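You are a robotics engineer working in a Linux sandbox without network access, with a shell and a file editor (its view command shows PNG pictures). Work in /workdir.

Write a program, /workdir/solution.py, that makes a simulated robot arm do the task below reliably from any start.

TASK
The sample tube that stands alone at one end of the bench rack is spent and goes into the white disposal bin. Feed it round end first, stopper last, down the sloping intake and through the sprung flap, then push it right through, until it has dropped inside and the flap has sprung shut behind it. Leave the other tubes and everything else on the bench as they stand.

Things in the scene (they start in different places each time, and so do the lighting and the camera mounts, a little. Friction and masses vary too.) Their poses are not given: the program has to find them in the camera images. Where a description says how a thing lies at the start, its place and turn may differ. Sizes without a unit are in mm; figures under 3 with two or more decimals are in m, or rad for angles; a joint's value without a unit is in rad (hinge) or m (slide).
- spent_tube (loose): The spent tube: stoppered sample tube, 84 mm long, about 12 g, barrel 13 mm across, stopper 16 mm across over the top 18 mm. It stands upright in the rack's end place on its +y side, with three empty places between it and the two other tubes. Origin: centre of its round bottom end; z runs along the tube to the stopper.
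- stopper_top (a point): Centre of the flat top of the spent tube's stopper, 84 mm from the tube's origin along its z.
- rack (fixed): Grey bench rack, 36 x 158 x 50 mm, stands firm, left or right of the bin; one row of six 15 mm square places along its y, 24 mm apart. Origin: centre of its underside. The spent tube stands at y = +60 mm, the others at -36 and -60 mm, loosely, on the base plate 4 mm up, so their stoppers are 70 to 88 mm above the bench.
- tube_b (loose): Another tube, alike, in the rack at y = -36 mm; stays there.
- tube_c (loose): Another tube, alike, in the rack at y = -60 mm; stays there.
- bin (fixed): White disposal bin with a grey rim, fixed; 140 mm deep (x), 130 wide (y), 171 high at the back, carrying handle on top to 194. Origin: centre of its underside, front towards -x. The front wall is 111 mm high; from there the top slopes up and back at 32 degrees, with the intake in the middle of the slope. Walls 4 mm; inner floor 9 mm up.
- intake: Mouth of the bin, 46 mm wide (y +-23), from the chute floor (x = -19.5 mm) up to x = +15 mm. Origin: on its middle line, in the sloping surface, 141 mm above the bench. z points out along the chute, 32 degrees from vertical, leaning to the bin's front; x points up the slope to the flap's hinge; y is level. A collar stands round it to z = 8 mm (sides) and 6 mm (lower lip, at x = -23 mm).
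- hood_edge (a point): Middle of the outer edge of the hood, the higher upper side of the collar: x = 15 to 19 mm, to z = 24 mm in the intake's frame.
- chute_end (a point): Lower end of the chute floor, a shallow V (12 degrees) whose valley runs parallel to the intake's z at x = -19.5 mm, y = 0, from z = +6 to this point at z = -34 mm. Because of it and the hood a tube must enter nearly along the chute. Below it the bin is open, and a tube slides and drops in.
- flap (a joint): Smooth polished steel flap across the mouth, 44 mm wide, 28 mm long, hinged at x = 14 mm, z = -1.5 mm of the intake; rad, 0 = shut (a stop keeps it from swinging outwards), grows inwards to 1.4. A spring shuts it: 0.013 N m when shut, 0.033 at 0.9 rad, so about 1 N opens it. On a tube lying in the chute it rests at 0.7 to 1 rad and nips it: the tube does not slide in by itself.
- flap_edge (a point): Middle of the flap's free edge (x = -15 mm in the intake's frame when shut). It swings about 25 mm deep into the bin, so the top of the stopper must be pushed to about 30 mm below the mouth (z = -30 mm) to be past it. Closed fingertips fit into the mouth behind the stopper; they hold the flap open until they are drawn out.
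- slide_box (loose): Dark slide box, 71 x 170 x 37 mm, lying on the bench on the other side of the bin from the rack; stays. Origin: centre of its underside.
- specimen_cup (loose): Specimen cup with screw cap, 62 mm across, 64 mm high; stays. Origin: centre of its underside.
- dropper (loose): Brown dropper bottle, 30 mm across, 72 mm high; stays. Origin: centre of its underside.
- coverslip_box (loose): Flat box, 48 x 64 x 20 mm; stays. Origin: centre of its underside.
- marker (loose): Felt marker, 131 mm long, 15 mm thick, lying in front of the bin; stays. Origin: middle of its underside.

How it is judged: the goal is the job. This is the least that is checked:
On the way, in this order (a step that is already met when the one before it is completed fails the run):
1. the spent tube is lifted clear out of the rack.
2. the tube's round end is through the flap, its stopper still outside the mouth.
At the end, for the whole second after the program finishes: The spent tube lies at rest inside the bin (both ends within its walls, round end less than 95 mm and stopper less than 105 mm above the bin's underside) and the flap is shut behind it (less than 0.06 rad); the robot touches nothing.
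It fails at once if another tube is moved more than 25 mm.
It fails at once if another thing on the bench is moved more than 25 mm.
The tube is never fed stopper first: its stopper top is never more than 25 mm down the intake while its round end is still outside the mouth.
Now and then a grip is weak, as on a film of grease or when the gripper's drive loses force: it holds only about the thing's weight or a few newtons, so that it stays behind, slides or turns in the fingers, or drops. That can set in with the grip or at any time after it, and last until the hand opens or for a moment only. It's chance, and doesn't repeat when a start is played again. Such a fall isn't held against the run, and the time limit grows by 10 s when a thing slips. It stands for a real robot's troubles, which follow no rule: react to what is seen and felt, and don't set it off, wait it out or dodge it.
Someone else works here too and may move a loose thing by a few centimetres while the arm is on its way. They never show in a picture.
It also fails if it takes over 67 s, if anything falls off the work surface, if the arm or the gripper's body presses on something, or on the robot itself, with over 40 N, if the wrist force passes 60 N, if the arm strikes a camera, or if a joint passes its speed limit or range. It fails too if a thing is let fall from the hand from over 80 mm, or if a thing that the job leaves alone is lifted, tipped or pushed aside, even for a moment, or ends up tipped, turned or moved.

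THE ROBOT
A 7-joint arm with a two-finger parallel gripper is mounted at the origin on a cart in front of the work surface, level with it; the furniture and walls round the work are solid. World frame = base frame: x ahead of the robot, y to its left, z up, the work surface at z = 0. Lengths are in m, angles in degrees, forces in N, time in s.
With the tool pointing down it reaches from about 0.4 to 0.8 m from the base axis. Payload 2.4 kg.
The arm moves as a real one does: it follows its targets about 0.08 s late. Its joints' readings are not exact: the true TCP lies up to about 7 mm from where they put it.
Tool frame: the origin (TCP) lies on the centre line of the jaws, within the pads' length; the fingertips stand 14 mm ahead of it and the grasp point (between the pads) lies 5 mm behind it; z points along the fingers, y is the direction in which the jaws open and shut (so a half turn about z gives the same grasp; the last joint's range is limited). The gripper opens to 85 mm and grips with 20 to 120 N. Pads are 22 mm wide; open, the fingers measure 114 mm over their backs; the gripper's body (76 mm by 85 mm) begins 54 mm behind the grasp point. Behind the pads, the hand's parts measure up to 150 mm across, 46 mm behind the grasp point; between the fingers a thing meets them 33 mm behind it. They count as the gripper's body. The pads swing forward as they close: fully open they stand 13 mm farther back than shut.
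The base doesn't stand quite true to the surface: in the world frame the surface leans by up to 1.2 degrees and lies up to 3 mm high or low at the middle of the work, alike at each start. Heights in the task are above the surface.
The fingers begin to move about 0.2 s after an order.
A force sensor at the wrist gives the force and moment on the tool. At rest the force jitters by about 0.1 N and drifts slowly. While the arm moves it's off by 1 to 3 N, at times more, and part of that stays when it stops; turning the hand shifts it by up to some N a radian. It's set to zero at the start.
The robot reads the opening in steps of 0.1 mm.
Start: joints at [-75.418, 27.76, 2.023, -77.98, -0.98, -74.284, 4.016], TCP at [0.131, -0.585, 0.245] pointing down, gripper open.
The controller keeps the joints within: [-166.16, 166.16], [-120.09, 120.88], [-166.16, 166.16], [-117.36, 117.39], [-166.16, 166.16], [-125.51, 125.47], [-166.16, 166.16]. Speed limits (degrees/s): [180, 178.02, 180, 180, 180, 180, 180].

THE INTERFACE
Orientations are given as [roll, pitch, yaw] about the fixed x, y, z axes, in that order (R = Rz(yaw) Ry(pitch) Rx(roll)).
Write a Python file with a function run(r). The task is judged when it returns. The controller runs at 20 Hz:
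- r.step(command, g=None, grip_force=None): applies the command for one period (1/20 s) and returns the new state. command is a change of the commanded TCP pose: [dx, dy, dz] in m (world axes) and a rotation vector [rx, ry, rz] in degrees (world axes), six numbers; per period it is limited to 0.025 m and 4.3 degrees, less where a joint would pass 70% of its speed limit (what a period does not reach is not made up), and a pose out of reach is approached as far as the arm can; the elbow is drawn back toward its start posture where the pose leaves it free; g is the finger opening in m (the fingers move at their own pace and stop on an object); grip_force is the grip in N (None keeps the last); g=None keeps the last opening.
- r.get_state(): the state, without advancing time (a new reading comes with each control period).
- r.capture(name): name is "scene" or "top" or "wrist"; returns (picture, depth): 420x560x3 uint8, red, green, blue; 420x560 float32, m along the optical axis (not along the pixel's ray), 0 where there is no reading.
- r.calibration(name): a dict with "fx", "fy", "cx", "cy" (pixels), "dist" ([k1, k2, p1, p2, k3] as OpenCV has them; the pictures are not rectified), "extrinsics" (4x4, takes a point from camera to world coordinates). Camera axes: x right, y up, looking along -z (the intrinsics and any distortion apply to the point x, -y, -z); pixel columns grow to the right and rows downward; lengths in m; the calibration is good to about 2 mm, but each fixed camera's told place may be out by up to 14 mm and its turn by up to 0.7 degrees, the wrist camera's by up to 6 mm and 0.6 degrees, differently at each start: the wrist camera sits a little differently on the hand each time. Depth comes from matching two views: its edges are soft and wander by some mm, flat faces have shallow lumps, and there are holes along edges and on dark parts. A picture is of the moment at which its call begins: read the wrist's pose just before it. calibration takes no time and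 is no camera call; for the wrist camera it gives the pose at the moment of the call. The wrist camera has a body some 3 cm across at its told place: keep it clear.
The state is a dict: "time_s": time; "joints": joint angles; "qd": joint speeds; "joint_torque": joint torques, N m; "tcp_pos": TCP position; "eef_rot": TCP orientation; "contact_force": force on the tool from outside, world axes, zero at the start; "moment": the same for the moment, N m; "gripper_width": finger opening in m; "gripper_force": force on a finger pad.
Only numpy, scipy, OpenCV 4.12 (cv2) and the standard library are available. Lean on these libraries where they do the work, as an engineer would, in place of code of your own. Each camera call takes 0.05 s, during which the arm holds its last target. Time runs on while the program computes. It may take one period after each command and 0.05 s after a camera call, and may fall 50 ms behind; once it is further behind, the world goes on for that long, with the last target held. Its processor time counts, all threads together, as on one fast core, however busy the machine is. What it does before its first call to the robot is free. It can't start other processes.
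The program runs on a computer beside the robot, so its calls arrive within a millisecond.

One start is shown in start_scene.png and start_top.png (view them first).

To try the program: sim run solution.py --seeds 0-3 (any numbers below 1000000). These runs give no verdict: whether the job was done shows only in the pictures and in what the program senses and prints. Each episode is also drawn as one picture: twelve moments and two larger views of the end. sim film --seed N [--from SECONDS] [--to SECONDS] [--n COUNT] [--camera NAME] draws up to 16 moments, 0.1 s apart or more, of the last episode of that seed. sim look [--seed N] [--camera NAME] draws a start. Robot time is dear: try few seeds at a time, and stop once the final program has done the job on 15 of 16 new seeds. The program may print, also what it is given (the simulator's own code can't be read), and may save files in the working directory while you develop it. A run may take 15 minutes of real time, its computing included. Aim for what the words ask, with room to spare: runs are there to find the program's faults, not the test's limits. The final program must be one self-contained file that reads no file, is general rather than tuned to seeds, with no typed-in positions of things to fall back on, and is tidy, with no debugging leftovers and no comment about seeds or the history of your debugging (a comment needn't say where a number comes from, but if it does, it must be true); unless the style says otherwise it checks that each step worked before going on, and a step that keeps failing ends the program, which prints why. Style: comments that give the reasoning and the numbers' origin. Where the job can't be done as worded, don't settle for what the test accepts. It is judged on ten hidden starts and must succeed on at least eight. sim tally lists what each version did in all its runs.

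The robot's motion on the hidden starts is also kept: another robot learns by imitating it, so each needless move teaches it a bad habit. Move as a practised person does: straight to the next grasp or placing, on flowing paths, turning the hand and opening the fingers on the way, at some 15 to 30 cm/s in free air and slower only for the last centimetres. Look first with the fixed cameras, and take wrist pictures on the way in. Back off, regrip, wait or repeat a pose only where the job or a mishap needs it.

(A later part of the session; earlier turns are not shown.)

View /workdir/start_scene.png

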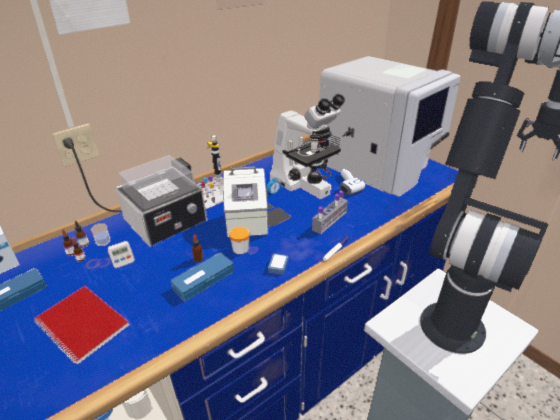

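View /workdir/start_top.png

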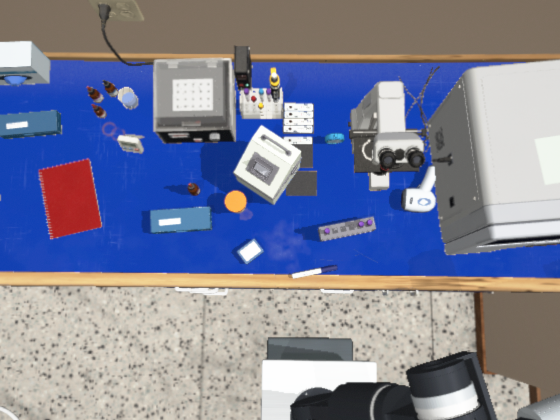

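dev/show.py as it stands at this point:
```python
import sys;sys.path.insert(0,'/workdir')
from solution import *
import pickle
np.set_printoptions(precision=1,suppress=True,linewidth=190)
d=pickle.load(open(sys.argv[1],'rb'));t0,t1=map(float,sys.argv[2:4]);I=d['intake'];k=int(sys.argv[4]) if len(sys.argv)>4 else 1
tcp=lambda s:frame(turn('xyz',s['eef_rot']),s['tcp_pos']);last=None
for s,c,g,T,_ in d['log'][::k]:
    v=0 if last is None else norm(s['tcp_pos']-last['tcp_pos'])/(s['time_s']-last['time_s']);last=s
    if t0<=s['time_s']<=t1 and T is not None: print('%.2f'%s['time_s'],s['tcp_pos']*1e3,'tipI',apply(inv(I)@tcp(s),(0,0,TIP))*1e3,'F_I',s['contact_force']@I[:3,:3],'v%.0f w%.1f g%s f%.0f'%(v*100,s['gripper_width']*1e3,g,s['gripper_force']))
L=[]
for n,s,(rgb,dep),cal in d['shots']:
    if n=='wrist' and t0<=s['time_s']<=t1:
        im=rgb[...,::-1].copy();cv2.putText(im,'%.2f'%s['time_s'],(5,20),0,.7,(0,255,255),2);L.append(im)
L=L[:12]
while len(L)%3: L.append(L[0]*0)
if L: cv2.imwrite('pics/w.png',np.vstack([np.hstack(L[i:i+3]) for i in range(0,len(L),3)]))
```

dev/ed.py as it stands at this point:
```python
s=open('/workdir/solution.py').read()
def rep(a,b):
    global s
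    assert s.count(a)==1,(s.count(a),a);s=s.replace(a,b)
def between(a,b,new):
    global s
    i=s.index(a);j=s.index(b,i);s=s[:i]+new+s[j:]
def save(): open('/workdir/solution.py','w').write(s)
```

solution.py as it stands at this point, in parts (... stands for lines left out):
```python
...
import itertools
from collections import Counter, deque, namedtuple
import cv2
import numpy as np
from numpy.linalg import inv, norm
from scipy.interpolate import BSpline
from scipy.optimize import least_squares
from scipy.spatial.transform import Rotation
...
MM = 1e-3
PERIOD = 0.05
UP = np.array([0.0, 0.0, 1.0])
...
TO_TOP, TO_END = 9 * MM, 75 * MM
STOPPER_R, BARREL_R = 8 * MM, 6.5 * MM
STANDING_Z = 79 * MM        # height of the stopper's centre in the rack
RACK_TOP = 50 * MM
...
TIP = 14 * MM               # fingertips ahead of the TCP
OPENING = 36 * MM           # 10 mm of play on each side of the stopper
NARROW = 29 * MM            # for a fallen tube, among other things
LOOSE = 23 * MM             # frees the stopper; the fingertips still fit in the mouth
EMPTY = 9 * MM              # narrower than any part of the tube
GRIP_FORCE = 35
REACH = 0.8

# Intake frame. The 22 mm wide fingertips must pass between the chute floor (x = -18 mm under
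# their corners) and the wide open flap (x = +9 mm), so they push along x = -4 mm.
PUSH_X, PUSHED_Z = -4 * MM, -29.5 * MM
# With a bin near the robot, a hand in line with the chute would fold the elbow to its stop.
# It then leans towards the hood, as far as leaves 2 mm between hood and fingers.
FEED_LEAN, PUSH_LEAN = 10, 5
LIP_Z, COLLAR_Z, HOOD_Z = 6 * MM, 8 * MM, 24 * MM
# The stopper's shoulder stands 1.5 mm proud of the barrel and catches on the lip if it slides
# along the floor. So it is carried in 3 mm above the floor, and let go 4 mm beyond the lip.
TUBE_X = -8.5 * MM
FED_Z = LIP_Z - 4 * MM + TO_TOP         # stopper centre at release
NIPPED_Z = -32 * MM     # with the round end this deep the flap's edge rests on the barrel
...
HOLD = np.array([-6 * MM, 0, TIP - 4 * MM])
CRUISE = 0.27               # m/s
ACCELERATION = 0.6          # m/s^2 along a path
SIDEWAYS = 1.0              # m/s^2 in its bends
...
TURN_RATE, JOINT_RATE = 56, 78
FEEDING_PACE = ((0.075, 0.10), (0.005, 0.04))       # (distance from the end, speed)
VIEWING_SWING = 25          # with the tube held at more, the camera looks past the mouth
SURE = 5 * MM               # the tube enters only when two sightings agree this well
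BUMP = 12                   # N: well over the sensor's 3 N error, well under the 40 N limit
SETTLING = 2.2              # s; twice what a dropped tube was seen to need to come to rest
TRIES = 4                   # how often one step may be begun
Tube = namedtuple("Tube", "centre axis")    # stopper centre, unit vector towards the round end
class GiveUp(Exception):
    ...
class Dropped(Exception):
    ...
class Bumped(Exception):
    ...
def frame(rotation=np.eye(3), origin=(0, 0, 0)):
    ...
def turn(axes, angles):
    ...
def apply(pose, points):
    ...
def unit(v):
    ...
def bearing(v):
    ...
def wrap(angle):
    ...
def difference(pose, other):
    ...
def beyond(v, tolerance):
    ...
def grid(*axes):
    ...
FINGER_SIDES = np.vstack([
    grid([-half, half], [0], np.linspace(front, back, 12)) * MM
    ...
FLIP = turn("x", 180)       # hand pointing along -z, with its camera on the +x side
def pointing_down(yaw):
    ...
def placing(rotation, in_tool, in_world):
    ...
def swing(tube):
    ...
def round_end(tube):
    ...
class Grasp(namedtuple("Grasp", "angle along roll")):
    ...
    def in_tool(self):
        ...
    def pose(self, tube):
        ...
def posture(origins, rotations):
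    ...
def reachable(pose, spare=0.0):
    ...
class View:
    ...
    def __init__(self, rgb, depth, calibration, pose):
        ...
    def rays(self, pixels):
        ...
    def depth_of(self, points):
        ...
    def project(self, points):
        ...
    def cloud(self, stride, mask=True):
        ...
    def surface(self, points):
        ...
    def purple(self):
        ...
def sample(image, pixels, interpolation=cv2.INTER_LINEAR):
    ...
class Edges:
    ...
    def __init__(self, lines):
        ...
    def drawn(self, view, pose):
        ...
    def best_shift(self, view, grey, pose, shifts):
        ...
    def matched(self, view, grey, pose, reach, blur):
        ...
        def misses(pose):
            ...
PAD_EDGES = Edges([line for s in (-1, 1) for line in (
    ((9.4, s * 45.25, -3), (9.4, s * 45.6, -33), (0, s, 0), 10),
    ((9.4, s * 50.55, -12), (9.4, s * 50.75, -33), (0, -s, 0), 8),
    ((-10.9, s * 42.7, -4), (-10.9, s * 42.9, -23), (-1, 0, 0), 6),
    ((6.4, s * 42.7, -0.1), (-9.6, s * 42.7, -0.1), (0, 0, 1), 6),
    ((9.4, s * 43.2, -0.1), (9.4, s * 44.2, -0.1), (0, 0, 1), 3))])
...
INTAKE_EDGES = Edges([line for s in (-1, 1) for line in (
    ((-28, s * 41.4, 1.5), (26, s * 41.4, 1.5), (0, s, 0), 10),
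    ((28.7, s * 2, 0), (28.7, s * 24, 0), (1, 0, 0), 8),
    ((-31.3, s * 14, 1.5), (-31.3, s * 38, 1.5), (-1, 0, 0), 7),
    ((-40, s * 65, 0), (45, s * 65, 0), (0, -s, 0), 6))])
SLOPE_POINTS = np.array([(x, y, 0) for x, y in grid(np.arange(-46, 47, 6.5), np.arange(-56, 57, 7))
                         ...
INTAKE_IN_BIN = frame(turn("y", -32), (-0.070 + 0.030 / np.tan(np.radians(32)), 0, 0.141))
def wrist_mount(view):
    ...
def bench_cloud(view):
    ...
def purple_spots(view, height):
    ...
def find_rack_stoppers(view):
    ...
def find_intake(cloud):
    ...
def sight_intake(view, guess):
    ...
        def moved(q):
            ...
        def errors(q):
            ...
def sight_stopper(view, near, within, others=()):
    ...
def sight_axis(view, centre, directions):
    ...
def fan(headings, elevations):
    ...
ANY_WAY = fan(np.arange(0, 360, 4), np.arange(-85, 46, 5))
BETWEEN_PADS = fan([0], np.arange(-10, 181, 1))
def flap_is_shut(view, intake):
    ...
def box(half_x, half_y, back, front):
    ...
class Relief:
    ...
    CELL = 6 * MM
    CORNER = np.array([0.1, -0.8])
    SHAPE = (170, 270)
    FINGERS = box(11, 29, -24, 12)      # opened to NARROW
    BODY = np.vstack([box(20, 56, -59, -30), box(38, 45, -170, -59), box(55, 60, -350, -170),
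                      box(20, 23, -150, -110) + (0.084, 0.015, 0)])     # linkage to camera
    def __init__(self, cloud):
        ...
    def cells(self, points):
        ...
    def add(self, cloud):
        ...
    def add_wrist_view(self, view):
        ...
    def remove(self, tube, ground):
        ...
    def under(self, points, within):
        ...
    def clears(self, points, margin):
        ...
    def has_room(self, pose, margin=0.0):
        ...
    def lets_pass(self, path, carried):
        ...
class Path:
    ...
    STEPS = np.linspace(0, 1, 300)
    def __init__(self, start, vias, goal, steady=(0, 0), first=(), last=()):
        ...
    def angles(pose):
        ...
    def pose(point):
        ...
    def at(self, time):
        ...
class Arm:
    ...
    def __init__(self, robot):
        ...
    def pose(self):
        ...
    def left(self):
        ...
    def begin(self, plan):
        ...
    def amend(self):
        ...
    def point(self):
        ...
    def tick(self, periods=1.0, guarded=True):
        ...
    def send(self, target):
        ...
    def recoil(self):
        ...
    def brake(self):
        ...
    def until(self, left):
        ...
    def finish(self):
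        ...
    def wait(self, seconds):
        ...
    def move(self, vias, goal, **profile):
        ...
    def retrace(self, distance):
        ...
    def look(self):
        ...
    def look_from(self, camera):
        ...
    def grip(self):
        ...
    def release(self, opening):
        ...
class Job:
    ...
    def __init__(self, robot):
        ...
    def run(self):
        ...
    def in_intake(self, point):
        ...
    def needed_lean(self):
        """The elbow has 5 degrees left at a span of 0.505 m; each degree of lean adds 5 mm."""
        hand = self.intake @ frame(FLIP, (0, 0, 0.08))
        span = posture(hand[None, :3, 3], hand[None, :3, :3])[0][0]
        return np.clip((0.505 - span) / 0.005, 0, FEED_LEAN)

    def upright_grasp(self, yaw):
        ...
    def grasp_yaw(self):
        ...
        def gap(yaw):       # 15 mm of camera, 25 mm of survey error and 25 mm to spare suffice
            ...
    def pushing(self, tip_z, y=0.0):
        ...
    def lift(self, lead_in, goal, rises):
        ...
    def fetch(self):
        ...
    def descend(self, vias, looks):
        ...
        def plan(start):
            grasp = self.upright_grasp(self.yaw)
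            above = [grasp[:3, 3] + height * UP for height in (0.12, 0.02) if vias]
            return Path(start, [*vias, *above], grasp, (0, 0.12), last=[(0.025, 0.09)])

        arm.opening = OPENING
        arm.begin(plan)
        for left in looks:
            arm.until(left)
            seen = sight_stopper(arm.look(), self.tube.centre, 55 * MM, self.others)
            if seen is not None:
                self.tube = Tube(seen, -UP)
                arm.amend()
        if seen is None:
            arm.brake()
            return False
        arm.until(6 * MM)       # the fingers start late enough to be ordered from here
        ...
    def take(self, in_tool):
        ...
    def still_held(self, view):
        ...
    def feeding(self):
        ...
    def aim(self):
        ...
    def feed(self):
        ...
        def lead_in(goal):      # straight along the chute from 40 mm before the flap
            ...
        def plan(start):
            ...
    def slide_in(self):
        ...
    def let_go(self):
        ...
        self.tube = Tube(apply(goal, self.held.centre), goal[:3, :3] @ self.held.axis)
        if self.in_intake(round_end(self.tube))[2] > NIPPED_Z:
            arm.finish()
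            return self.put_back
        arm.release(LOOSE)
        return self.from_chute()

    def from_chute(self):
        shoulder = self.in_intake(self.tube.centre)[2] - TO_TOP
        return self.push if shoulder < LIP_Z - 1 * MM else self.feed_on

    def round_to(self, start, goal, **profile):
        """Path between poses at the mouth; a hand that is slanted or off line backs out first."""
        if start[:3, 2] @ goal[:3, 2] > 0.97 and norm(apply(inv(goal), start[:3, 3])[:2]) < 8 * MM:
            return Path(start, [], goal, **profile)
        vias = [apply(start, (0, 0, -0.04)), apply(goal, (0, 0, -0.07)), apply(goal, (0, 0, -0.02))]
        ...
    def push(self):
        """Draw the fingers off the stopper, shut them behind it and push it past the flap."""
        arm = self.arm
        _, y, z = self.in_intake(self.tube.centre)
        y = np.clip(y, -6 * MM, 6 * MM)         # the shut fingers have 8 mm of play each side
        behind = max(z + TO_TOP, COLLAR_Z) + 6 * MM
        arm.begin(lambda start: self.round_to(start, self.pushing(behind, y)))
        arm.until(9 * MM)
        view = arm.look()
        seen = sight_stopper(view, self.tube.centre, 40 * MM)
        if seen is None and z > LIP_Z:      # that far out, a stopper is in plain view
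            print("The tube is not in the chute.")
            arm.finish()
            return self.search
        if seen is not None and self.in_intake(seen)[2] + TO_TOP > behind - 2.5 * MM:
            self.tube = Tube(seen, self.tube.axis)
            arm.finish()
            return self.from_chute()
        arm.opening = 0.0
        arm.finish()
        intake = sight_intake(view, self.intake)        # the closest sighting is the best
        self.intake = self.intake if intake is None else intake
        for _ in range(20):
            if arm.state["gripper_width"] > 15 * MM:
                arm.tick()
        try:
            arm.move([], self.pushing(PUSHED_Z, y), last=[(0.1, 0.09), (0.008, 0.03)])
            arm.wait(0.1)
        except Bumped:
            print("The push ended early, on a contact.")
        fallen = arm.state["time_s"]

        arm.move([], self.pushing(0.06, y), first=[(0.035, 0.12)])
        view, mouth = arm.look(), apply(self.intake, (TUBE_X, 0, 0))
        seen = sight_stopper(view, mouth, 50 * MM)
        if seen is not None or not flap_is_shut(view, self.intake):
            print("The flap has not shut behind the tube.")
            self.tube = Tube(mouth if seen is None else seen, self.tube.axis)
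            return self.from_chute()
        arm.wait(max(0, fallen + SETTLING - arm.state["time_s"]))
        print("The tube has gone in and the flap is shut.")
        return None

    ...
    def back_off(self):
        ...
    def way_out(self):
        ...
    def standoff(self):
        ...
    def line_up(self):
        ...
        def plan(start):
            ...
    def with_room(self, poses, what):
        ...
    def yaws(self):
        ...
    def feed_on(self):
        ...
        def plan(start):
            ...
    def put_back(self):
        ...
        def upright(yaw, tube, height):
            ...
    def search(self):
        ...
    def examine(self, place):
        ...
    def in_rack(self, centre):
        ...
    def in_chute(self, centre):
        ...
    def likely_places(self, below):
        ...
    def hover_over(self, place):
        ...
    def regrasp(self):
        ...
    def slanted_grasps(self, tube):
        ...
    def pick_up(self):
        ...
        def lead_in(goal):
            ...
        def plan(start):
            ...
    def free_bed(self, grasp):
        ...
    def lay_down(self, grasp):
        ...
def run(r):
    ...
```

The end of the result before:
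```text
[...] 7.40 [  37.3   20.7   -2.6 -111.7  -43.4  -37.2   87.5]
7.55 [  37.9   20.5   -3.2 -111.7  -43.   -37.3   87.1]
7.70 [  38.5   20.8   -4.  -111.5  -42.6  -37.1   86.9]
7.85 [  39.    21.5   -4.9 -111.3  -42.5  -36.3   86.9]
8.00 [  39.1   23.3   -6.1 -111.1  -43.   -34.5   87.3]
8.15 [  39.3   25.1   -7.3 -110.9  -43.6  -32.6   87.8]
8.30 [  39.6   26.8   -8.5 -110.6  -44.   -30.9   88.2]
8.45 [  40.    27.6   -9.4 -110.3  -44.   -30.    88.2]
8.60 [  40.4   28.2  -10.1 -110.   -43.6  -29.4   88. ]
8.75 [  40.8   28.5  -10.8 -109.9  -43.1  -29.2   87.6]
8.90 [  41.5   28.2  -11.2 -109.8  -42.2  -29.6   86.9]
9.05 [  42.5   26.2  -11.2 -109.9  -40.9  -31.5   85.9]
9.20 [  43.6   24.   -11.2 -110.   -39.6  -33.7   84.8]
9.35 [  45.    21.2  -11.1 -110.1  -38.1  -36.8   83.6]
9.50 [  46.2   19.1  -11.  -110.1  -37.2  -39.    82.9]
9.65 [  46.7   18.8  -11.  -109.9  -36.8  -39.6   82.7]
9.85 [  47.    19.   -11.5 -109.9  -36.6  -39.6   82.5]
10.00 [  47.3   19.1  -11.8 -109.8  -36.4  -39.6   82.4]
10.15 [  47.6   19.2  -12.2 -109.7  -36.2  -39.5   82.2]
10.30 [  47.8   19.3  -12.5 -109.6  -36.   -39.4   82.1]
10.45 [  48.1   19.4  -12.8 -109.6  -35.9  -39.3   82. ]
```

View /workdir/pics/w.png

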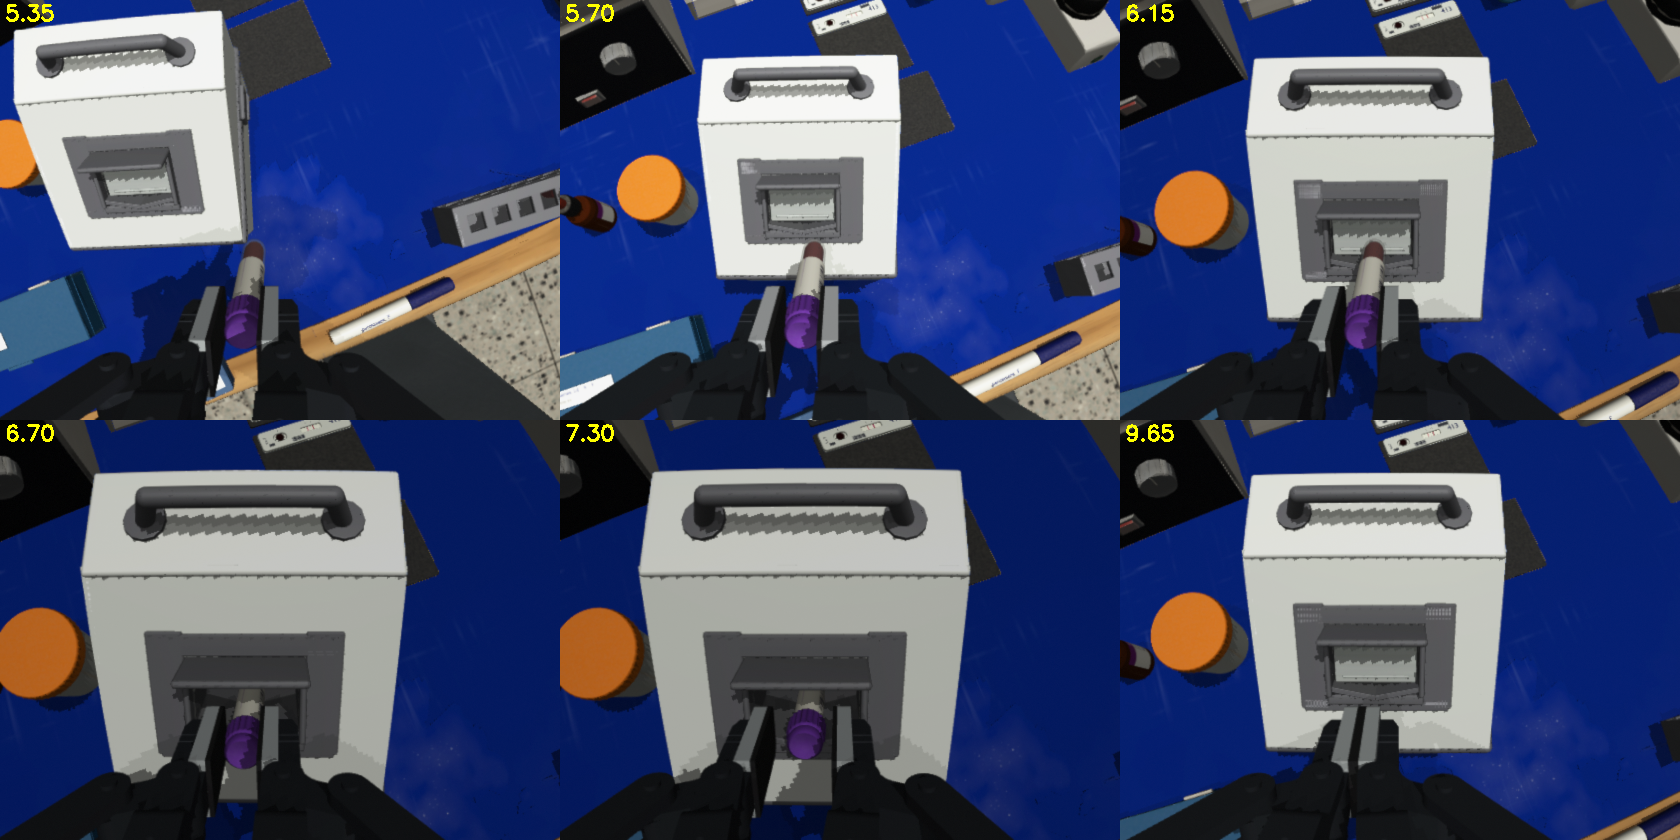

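```bash
cd /workdir && python3 - <<'E'
import sys;sys.path.insert(0,'/workdir')
from solution import *
import pickle,glob,os
d=pickle.load(open('/workdir/data/run_433_190.pkl','rb'))
np.set_printoptions(precision=1,suppress=True,linewidth=190)
tcp=lambda s:frame(turn('xyz',s['eef_rot']),s['tcp_pos'])
for s,c,g,T,I in d['log']:
    if 2.6<s['time_s']<4.6: print('%.2f'%s['time_s'],s['tcp_pos']*1e3,'err',difference(tcp(s),T)*[1e3,1e3,1e3,1,1,1],'F',s['contact_force'],'j4 %.2f w%.1f'%(s['joints'][3],s['gripper_width']*1e3))
for f in sorted(glob.glob('data/run_*.pkl'),key=os.path.getmtime)[-30:]:
    d=pickle.load(open(f,'rb'));L=d['log']
    k=next((i for i,l in enumerate(L) if l[0]['gripper_force']>25),None)
    if k is None: continue
    s=L[k][0];F=np.array([l[0]['contact_force'] for l in L[k-4:k+12]])
    print(f,'r %.0f j4 %.1f'%(norm(s['tcp_pos'][:2])*1e3,s['joints'][3]),'dF %.1f'%norm(F-F[0],axis=1).max(),'span %.3f'%posture(s['tcp_pos'][None],tcp(s)[None,:3,:3])[0][0])
E
```

```bash
cd /workdir && python3 dev/show.py data/run_433_190.pkl 2.5 4.6 100 >/dev/null; cp pics/w.png pics/w2.png
```

View /workdir/pics/w2.png

```text
2.65 [425.9 -74.6 207.8] err [-1.8 -5.8  4.6 -0.1 -0.3 -0.3] F [-0.2 -1.   0.7] j4 -112.05 w36.0
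2.70 [430.4 -63.  200.7] err [-1.1 -4.8  5.1 -0.1 -0.4 -0.2] F [-0.5  0.2  1.8] j4 -112.35 w36.0
2.80 [435.1 -47.2 183.5] err [-0.5  0.7  1.   0.  -0.1  0.2] F [-1.5  0.   0.7] j4 -113.16 w36.0
2.85 [437.7 -43.8 175. ] err [ 0.1 -0.1  7.2 -0.  -0.3  0.2] F [-0.2 -0.2  0.9] j4 -113.59 w36.0
2.90 [439.1 -42.1 164. ] err [ 1.2  1.5  7.3  0.  -0.4  0.3] F [ 0.2 -0.4  0.4] j4 -114.16 w36.0
2.95 [438.9 -42.2 152.2] err [ 0.8  1.7  6.4  0.  -0.3  0.2] F [-0.8 -0.9  0.6] j4 -114.75 w36.0
3.05 [436.6 -43.9 132.3] err [-1.8  0.2  0.1  0.   0.1 -0. ] F [-2.1 -1.6 -0.2] j4 -115.63 w36.0
3.10 [437.6 -43.7 126.1] err [-0.8  0.5  4.4  0.  -0.  -0. ] F [ 0.1  0.3 -0.1] j4 -115.82 w36.0
3.15 [438.3 -43.9 120. ] err [-0.2  0.4  3.5  0.  -0.1  0. ] F [-0.2 -0.1 -0.9] j4 -115.95 w36.0
3.20 [438.3 -44.6 114.8] err [-0.3 -0.2  3.  -0.1 -0.1  0. ] F [-1.  -0.9  0.3] j4 -116.03 w36.0
3.25 [438.7 -44.8 110.3] err [-0.2 -0.4  3.  -0.1 -0.1  0. ] F [-0.7 -1.1  0.3] j4 -116.07 w36.0
3.30 [439.1 -44.9 105.8] err [ 0.2 -0.3  3.  -0.1 -0.2  0. ] F [-0.4 -1.   0. ] j4 -116.09 w36.0
3.35 [439.2 -44.9 101.3] err [ 0.3 -0.3  3.  -0.  -0.2  0. ] F [-0.2 -0.9  0. ] j4 -116.12 w36.0
3.40 [439.  -44.9  97.2] err [ 0.1 -0.4  2.4 -0.  -0.1 -0. ] F [-0.5 -0.8 -0.6] j4 -116.15 w36.0
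3.45 [438.6 -45.   94.1] err [-0.3 -0.5  1.3 -0.  -0.  -0. ] F [-0.3 -0.8 -0.6] j4 -116.16 w36.0
3.50 [438.1 -45.   92.4] err [-0.8 -0.4  0.2 -0.   0.1 -0. ] F [-0.3 -0.9 -0.6] j4 -116.16 w36.0
3.55 [437.7 -44.8  91.8] err [-1.2 -0.2 -0.4 -0.   0.1  0. ] F [-0.5 -0.7  0. ] j4 -116.15 w36.0
3.60 [437.5 -44.6  91.9] err [-1.4 -0.1 -0.3 -0.   0.1  0. ] F [-0.8 -0.6  0. ] j4 -116.13 w30.1
3.65 [437.9 -44.6  92.3] err [-1.  -0.   0.1 -0.   0.   0. ] F [-0.6 -0.5  0.1] j4 -116.06 w22.7
3.70 [438.4 -44.7  92.6] err [-0.5 -0.1  0.4 -0.  -0.   0. ] F [-0.7 -0.7  0.7] j4 -115.96 w15.3
3.75 [438.9 -44.8  92.9] err [ 0.  -0.2  0.7 -0.  -0.1  0. ] F [-0.4 -0.5  0.2] j4 -115.86 w13.8
3.80 [439.1 -44.9  92.9] err [ 0.2 -0.3  0.7 -0.  -0.1  0. ] F [-0.4 -0.5  0.2] j4 -115.79 w13.8
3.85 [439.1 -44.9  92.9] err [ 0.2 -0.4  0.7 -0.  -0.1 -0. ] F [-0.6 -0.5 -0. ] j4 -115.73 w13.8
3.90 [439.2 -44.9  93.1] err [ 0.3 -0.4  0.2 -0.  -0.1 -0. ] F [-0.5 -0.5  0.1] j4 -115.66 w13.8
3.95 [438.8 -44.9  94.1] err [-0.1 -0.3 -1.1 -0.   0.  -0. ] F [-0.8 -0.7 -0.8] j4 -115.54 w13.8
4.00 [438.3 -44.9  96.6] err [-0.6 -0.3 -2.3  0.   0.1 -0. ] F [-0.7 -0.6 -1.2] j4 -115.35 w13.8
4.05 [438.2 -44.8 101.1] err [-0.7 -0.3 -3.1  0.   0.2 -0. ] F [-0.9 -0.4 -1.2] j4 -115.07 w13.8
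4.10 [438.3 -44.9 107.5] err [-0.6 -0.3 -3.4 -0.   0.2 -0. ] F [-0.7 -0.4 -1.1] j4 -114.71 w13.8
4.15 [438.7 -44.9 115.1] err [-0.2 -0.3 -3.4 -0.   0.1 -0. ] F [ 0.3 -1.  -0.7] j4 -114.28 w13.8
4.20 [439.1 -44.9 123. ] err [ 0.2 -0.3 -2.9 -0.   0.  -0. ] F [-0.3 -0.7 -0.3] j4 -113.81 w13.8
4.25 [439.3 -44.9 131. ] err [ 0.4 -0.3 -2.5 -0.  -0.  -0. ] F [-0.7 -0.6  0. ] j4 -113.33 w13.8
4.30 [439.1 -44.9 139.3] err [ 0.2 -0.3 -2.9 -0.  -0.  -0. ] F [-0.3 -0.5 -0.7] j4 -112.81 w13.8
4.35 [438.6 -44.8 148.8] err [-0.3 -0.3 -3.5 -0.   0.1 -0. ] F [-0.3 -0.6 -2.5] j4 -112.18 w13.8
4.45 [440.4 -45.  171.6] err [ 1.5 -0.4  1.5 -0.  -0.3 -0. ] F [ 0.5 -1.1 -1.2] j4 -110.61 w13.8
4.50 [439.5 -43.8 181.4] err [ 0.2 -1.2 -5.1 -0.  -0.1 -0.1] F [-1.9 -0.9 -1. ] j4 -109.90 w13.8
4.55 [439.7 -40.9 192.5] err [-0.4 -2.5 -4.  -0.   0.  -0.2] F [-1.5 -1.3  0.6] j4 -109.02 w13.8
data/run_436_79.pkl r 582 j4 -87.4 dF 1.3 span 0.632
data/run_448_208.pkl r 666 j4 -76.2 dF 1.4 span 0.687
data/run_463_184.pkl r 688 j4 -73.6 dF 1.1 span 0.698
data/run_457_151.pkl r 473 j4 -112.2 dF 1.3 span 0.488
data/run_442_151.pkl r 458 j4 -114.3 dF 1.3 span 0.474
data/run_452_164.pkl r 662 j4 -78.7 dF 1.3 span 0.676
data/run_529_62.pkl r 657 j4 -79.8 dF 1.3 span 0.670
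data/run_444_209.pkl r 454 j4 -114.9 dF 1.0 span 0.470
data/run_463_228.pkl r 693 j4 -72.3 dF 1.0 span 0.703
data/run_435_244.pkl r 698 j4 -71.2 dF 1.0 span 0.708
data/run_501_106.pkl r 514 j4 -105.4 dF 0.8 span 0.529
data/run_445_114.pkl r 465 j4 -111.9 dF 1.6 span 0.491
data/run_468_67.pkl r 613 j4 -82.3 dF 1.3 span 0.657
data/run_468_35.pkl r 505 j4 -98.4 dF 1.1 span 0.569
data/run_449_71.pkl r 470 j4 -110.7 dF 1.4 span 0.498
data/run_470_154.pkl r 492 j4 -109.0 dF 0.8 span 0.507
data/run_493_180.pkl r 692 j4 -70.3 dF 1.2 span 0.713
data/run_508_58.pkl r 633 j4 -85.4 dF 1.9 span 0.644
data/run_461_122.pkl r 480 j4 -111.0 dF 1.5 span 0.496
data/run_446_206.pkl r 458 j4 -113.4 dF 1.2 span 0.483
data/run_430_187.pkl r 634 j4 -85.5 dF 1.1 span 0.645
data/run_492_153.pkl r 675 j4 -76.5 dF 1.3 span 0.686
data/run_488_63.pkl r 513 j4 -104.7 dF 1.1 span 0.533
data/run_529_118.pkl r 651 j4 -81.7 dF 1.6 span 0.662
data/run_471_167.pkl r 666 j4 -78.7 dF 1.4 span 0.677
data/run_432_118.pkl r 579 j4 -92.5 dF 1.1 span 0.606
data/run_442_97.pkl r 461 j4 -108.7 dF 1.6 span 0.512
data/run_437_111.pkl r 604 j4 -85.6 dF 0.7 span 0.641
data/run_474_229.pkl r 710 j4 -68.7 dF 1.2 span 0.720
data/run_433_190.pkl r 441 j4 -115.9 dF 1.3 span 0.460
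```

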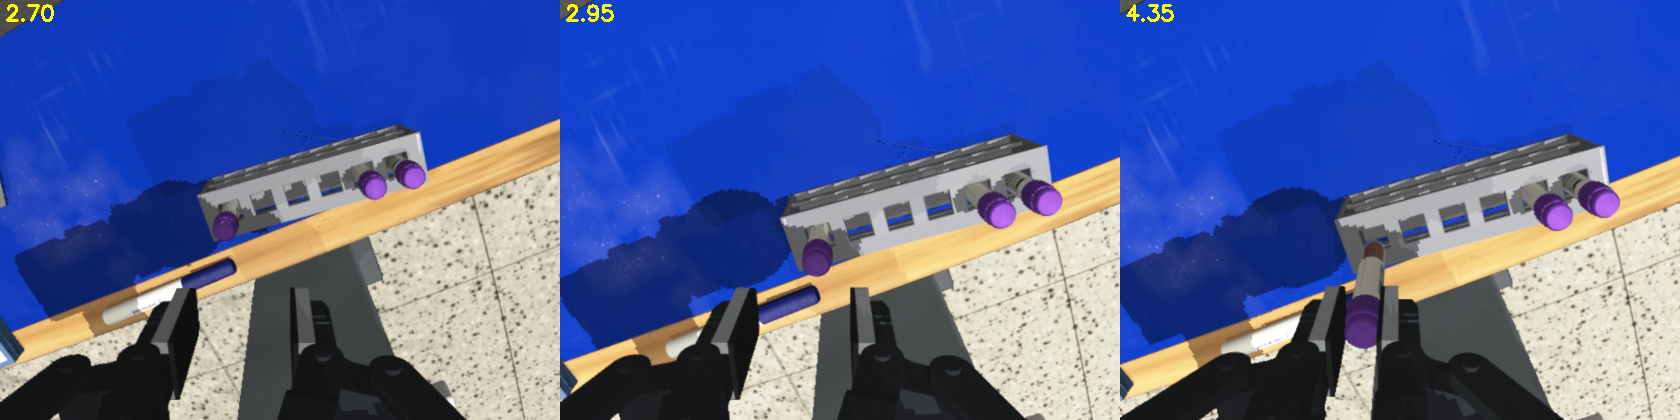

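```bash
cd /workdir && cat > dev/t15.py <<'E'
import sys,glob,os,pickle;sys.path.insert(0,'/workdir')
from solution import *
np.set_printoptions(precision=1,suppress=True,linewidth=190)
tcp=lambda s:frame(turn('xyz',s['eef_rot']),s['tcp_pos'])
for f in sorted(glob.glob('data/run_*.pkl'),key=os.path.getmtime)[-28:]:
    d=pickle.load(open(f,'rb'));I=d['intake'];out=[]
    for n,s,(rgb,dep),cal in d['shots']:
        if n!='wrist': continue
        tip=apply(inv(I)@tcp(s),(0,0,TIP))
        if norm(tip)>0.035: continue
        v=View(rgb,dep,cal,tcp(s)@d['mount'])
        c=sight_stopper(v,apply(I,(TUBE_X,0,FED_Z)),40*MM)
        if c is None: continue
        if s['gripper_width']<.02: out.append('held %s'%(apply(inv(tcp(s)),c)*1e3))
        else: out.append('free %s'%(apply(inv(I),c)*1e3))
    L=d['log'];T=np.array([apply(inv(I)@tcp(l[0]),(0,0,TIP)) for l in L]);W=np.array([l[0]['gripper_width'] for l in L])
    m=(norm(T[:,:2],axis=1)<.02)&(T[:,2]<.02)&(W<.003);mh=(norm(T[:,:2],axis=1)<.02)&(T[:,2]<.02)&(W>.01)
    if m.any(): print(f[9:],' | '.join(out[-2:]),'| feed tip',T[mh][T[mh][:,2].argmin()]*1e3,'push x %.1f..%.1f'%(T[m][:,0].min()*1e3,T[m][:,0].max()*1e3))
E
python3 dev/t15.py
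```

```text
452_164.pkl held [-5.7 -0.4  9.2] | free [-11.4  -0.8  10.9] | feed tip [-3.9 -1.6  6. ] push x -5.8..-3.1
529_62.pkl held [-7.  -0.3  9.1] | free [-11.4   0.3  11.8] | feed tip [-4.1  0.9  7.1] push x -6.2..-2.3
444_209.pkl held [-8.5 -0.7 11.4] | free [-11.3   0.4   8.8] | feed tip [-2.4  1.4  7.4] push x -5.3..-2.2
463_228.pkl held [-4.7 -0.4  9.4] | free [-10.9  -1.7  11.6] | feed tip [-3.1 -1.7  6.4] push x -6.2..-2.7
435_244.pkl held [-6.2 -0.9  9.4] | free [-11.6   0.5  10.6] | feed tip [-1.9 -1.6  6.1] push x -5.1..-2.2
501_106.pkl held [-5.9 -0.5  9.7] | free [-11.3  -0.6  11.9] | feed tip [-2.4 -0.6  6.9] push x -5.4..-2.1
445_114.pkl held [-5.  -0.8  9. ] | free [-11.8  -0.5  11.6] | feed tip [-2.8 -0.7  6.6] push x -6.0..-2.4
468_67.pkl held [-5.  -0.5 10. ] | free [-11.1   0.1  11. ] | feed tip [-3.6 -1.3  6.1] push x -6.7..-2.3
468_35.pkl held [-4.9 -0.9  8.9] | free [-11.4  -0.5  12.3] | feed tip [-3.5 -0.7  5.4] push x -6.2..-2.5
449_71.pkl held [-5.2 -0.8  9.8] | free [-11.3   0.1  11.9] | feed tip [-2.7 -0.5  6.6] push x -5.7..-2.4
470_154.pkl held [-5.5 -0.5  9.4] | free [-11.6  -0.1  12.1] | feed tip [-2.5 -0.7  6.8] push x -5.1..-2.8
493_180.pkl held [-5.4 -0.6  9.8] | free [-11.   -0.8  11.6] | feed tip [-3.1 -1.1  6.2] push x -6.3..-2.4
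508_58.pkl held [-5.7 -0.8  9.5] | free [-11.4  -0.6  11.4] | feed tip [-2.2 -0.5  6.7] push x -5.5..-2.3
461_122.pkl held [-4.6 -0.5 10.3] | free [-11.3   0.1  11.5] | feed tip [-2.8 -0.1  7.3] push x -5.3..-3.0
446_206.pkl held [-5.6 -0.3  7.7] | free [-11.7   0.2  13. ] | feed tip [-2.5 -0.3  6.3] push x -5.4..-2.5
430_187.pkl held [-6.  -0.4  9.7] | free [-11.1  -0.7  11.9] | feed tip [-2.1 -0.9  6.4] push x -5.4..-3.2
492_153.pkl held [-6.3 -0.5  9. ] | free [-11.2  -0.8  11.8] | feed tip [-1.5 -1.3  6.1] push x -5.6..-2.7
488_63.pkl held [-4.5 -0.3  9.6] | free [-11.3   0.2  11.2] | feed tip [-2.6 -0.5  6.4] push x -5.6..-2.3
529_118.pkl held [-5.3 -1.  10.2] | free [-11.5  -0.8   9.4] | feed tip [-2.5 -0.9  5.9] push x -6.5..-2.5
471_167.pkl held [-5.6 -0.6  9.2] | free [-11.4   0.3  12.2] | feed tip [-2.5 -0.5  4.1] push x -6.4..-2.3
432_118.pkl held [-5.9 -0.4  9. ] | free [-11.9   0.3  12.2] | feed tip [-2.2 -0.6  5.8] push x -6.3..-2.6
442_97.pkl held [-6.4  0.1  9.8] | free [-11.2  -0.9  12.4] | feed tip [-2.7 -1.   6.1] push x -6.3..-2.0
437_111.pkl held [-6.2 -0.7  9.7] | free [-11.8   0.6  11. ] | feed tip [-3.6 -0.9  5.8] push x -6.4..-2.6
474_229.pkl held [-5.5 -0.5  8.9] | free [-11.6   0.1  12.5] | feed tip [-2.7  0.5  7.4] push x -5.8..-1.7
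433_190.pkl held [-5.1 -0.6 10.5] | free [-10.8  -0.3  11.7] | feed tip [-3.  -0.3  7.6] push x -5.2..-2.3
```

```bash
cd /workdir && python3 - <<'E'
import cv2,numpy as np
a=cv2.imread('pics/film_88_101.png').astype(int);b=cv2.imread('pics/film_89_101.png').astype(int)
d=abs(a-b).max(2)>40
for i in range(12):
    t=d[i//4*225:(i//4+1)*225,i%4*300:(i%4+1)*300];print(i,t.sum(),np.argwhere(t).mean(0).round() if t.any() else '')
print('wrist',d[675:,:600].sum(),'top',d[675:,600:].sum())
L=[]
for im in (a,b):
    L.append(np.hstack([cv2.resize(np.uint8(im[i//4*225+60:i//4*225+150,i%4*300+110:i%4*300+200]),None,fx=3,fy=3,interpolation=cv2.INTER_CUBIC) for i in (4,5,6,7,8)]))
cv2.imwrite('pics/w.png',np.vstack(L))
E
```

View /workdir/pics/w.png

```text
0 0 
1 0 
2 0 
3 1 [ 69. 181.]
4 6 [ 67. 193.]
5 44 [ 60. 217.]
6 54 [ 75. 201.]
7 88 [ 61. 230.]
8 32 [ 77. 191.]
9 44 [ 68. 218.]
10 48 [ 62. 220.]
11 48 [ 62. 220.]
wrist 1834 top 198
```

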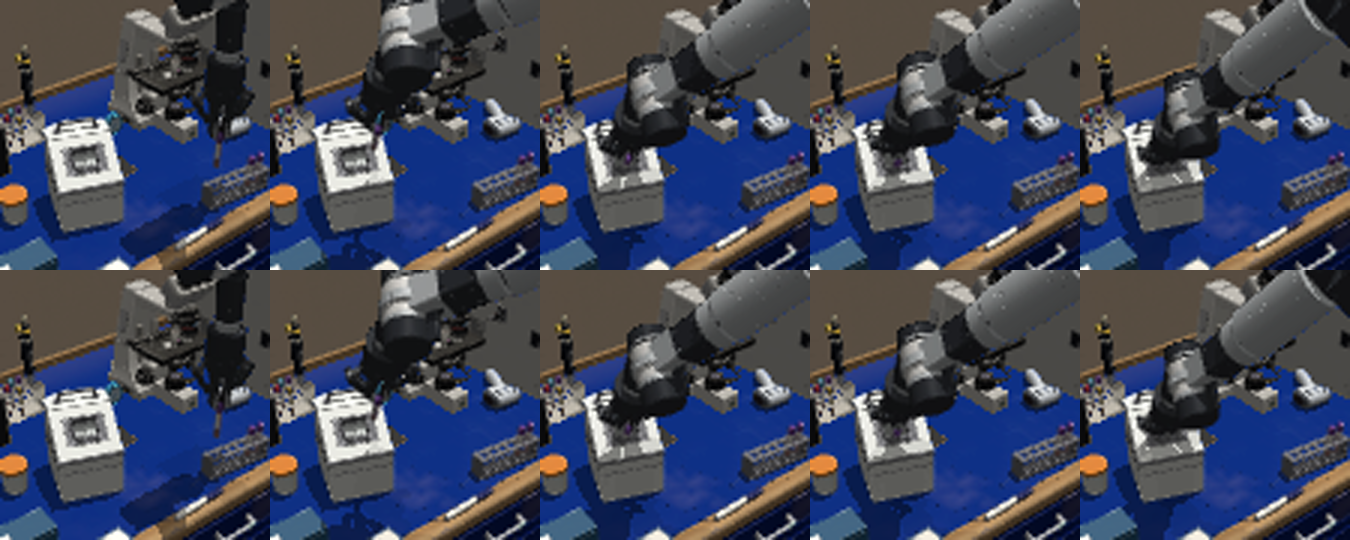

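```bash
cd /workdir && sim run dev/rec.py --seeds 101 | head -12; cp data/run_433_190.pkl data/a101.pk; sim run dev/rec.py --seeds 101 | head -12; ls -t data | head -3
```

```text
seed 101: ran (12.25 s)
  peaks (forces smoothed over 0.04 s; joint_speed as a share of its limit): {'wrist_N': 2.83, 'joint_speed': 0.55}
  printed:
    0.00 fetch [434. -49.  79.] [-0. -0. -1.]
    3.80 feed [433. -42.  82.] [-0. -0. -1.]
      intake (array([-3.1, -1.3,  3.7]), np.float64(-19.3))
      intake (array([ 0.5, -0.4, -0.1]), np.float64(-19.2))
      intake (array([ 0.6,  0. , -0.6]), np.float64(-19.3))
      6.70 held True [-5.1 -0.  10.5] -4.0
    7.05 push [555. 195. 147.] [ 0.43 -0.17 -0.89]
      intake (array([ 0.4,  0.1, -0.6]), np.float64(-19.4))
    The tube has gone in and the flap is shut.
seed 101: ran (12.25 s)
  peaks (forces smoothed over 0.04 s; joint_speed as a share of its limit): {'wrist_N': 2.83, 'joint_speed': 0.55}
  printed:
    0.00 fetch [434. -49.  79.] [-0. -0. -1.]
    3.80 feed [433. -42.  82.] [-0. -0. -1.]
      intake (array([-3.1, -1.3,  3.7]), np.float64(-19.3))
      intake (array([ 0.5, -0.4, -0.1]), np.float64(-19.2))
      intake (array([ 0.6,  0. , -0.6]), np.float64(-19.3))
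      6.70 held True [-5.1 -0.  10.5] -4.0
    7.05 push [555. 195. 147.] [ 0.43 -0.17 -0.89]
      intake (array([ 0.4,  0.1, -0.6]), np.float64(-19.4))
    The tube has gone in and the flap is shut.
run_433_190.pkl
a101.pk
run_474_229.pkl
```

```bash
cd /workdir && sim run solution.py --seeds 101
```

```text
seed 101: ran (12.25 s)
  peaks (forces smoothed over 0.04 s; joint_speed as a share of its limit): {'wrist_N': 2.82, 'joint_speed': 0.55}
  printed:
    The tube has gone in and the flap is shut.
seed 101 drawn, picture: /workdir/pics/film_92_101.png
1 run
```

```bash
cd /workdir/dev && cat > edit15.py <<'E'
from ed import *
rep('''        if seen is not None and self.in_intake(seen)[2] + TO_TOP > behind - 2.5 * MM:
            self.tube = Tube(seen, self.tube.axis)
            arm.finish()
            return self.from_chute()
''','''        if seen is not None:
            # A weak grip may have let it slide back, over the lip or to where the fingers shut.
            self.tube = Tube(seen, self.tube.axis)
            if not self.past_lip() or self.in_intake(seen)[2] + TO_TOP > behind - 2.5 * MM:
                arm.finish()
                return self.from_chute()
''')
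rep('''    def from_chute(self):
        shoulder = self.in_intake(self.tube.centre)[2] - TO_TOP
        return self.push if shoulder < LIP_Z - 1 * MM else self.feed_on
''','''    def past_lip(self):
        shoulder = self.in_intake(self.tube.centre)[2] - TO_TOP
        return shoulder < LIP_Z - 1 * MM

    def from_chute(self):
        return self.push if self.past_lip() else self.feed_on
''')
rep('''        """The elbow has 5 degrees left at a span of 0.505 m; each degree of lean adds 5 mm."""
        hand = self.intake @ frame(FLIP, (0, 0, 0.08))
        span = posture(hand[None, :3, 3], hand[None, :3, :3])[0][0]
        return np.clip((0.505 - span) / 0.005, 0, FEED_LEAN)
''','''        """The lean that leaves the elbow 5 degrees before the mouth and over the rack.

        As logged, that takes spans of 0.505 and 0.485 m. Each degree of lean adds 5 mm.
        """
        hands = np.array([self.intake @ frame(FLIP, (0, 0, 0.08)), placing(FLIP, HOLD, self.place)])
        spans, _ = posture(hands[:, :3, 3], hands[:, :3, :3])
        return np.clip(max((0.505, 0.485) - spans) / 0.005, 0, FEED_LEAN)
''')
rep('''# With a bin near the robot, a hand in line with the chute would fold the elbow to its stop.
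# It then leans towards the hood, as far as leaves 2 mm between hood and fingers.''',
'''# With bin or rack near the robot, a hand in line with the tube would fold the elbow to its stop.
# It then leans towards the hood, at most as far as leaves 2 mm between hood and fingers.''')
save()
E
python3 edit15.py && cd .. && awk 'length>100' solution.py; md5sum solution.py; sim run solution.py --seeds 108-115
```

```text
fbf8c1bd7f4966d260420790d5349c6d  solution.py
seed 108: ran (12.15 s)
  peaks (forces smoothed over 0.04 s; joint_speed as a share of its limit): {'wrist_N': 2.52, 'joint_speed': 0.54}
  printed:
    The tube has gone in and the flap is shut.
seed 109: ran (13.9 s)
  peaks (forces smoothed over 0.04 s; joint_speed as a share of its limit): {'wrist_N': 2.82, 'joint_speed': 0.37}
  printed:
    The tube has gone in and the flap is shut.
seed 110: ran (14.25 s)
  peaks (forces smoothed over 0.04 s; joint_speed as a share of its limit): {'wrist_N': 2.9, 'joint_speed': 0.38}
  printed:
    The tube has gone in and the flap is shut.
seed 111: ran (13.85 s)
  peaks (forces smoothed over 0.04 s; joint_speed as a share of its limit): {'wrist_N': 2.86, 'joint_speed': 0.4}
  printed:
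    The tube has gone in and the flap is shut.
seed 112: ran (13.9 s)
  peaks (forces smoothed over 0.04 s; joint_speed as a share of its limit): {'wrist_N': 2.7, 'joint_speed': 0.34}
  printed:
    The tube has gone in and the flap is shut.
seed 113: ran (12.0 s)
  peaks (forces smoothed over 0.04 s; joint_speed as a share of its limit): {'wrist_N': 2.48, 'joint_speed': 0.48}
  printed:
    The tube has gone in and the flap is shut.
seed 114: ran (14.3 s)
  peaks (forces smoothed over 0.04 s; joint_speed as a share of its limit): {'wrist_N': 2.76, 'joint_speed': 0.52}
  printed:
    The tube has gone in and the flap is shut.
seed 115: ran (11.85 s)
  peaks (forces smoothed over 0.04 s; joint_speed as a share of its limit): {'wrist_N': 2.64, 'joint_speed': 0.42}
  printed:
    The tube has gone in and the flap is shut.
seed 108 drawn, picture: /workdir/pics/film_100_108.png
seed 109 drawn, picture: /workdir/pics/film_100_109.png
seed 110 drawn, picture: /workdir/pics/film_100_110.png
seed 111 drawn, picture: /workdir/pics/film_100_111.png
seed 112 drawn, picture: /workdir/pics/film_100_112.png
seed 113 drawn, picture: /workdir/pics/film_100_113.png
seed 114 drawn, picture: /workdir/pics/film_100_114.png
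seed 115 drawn, picture: /workdir/pics/film_100_115.png
8 run
```

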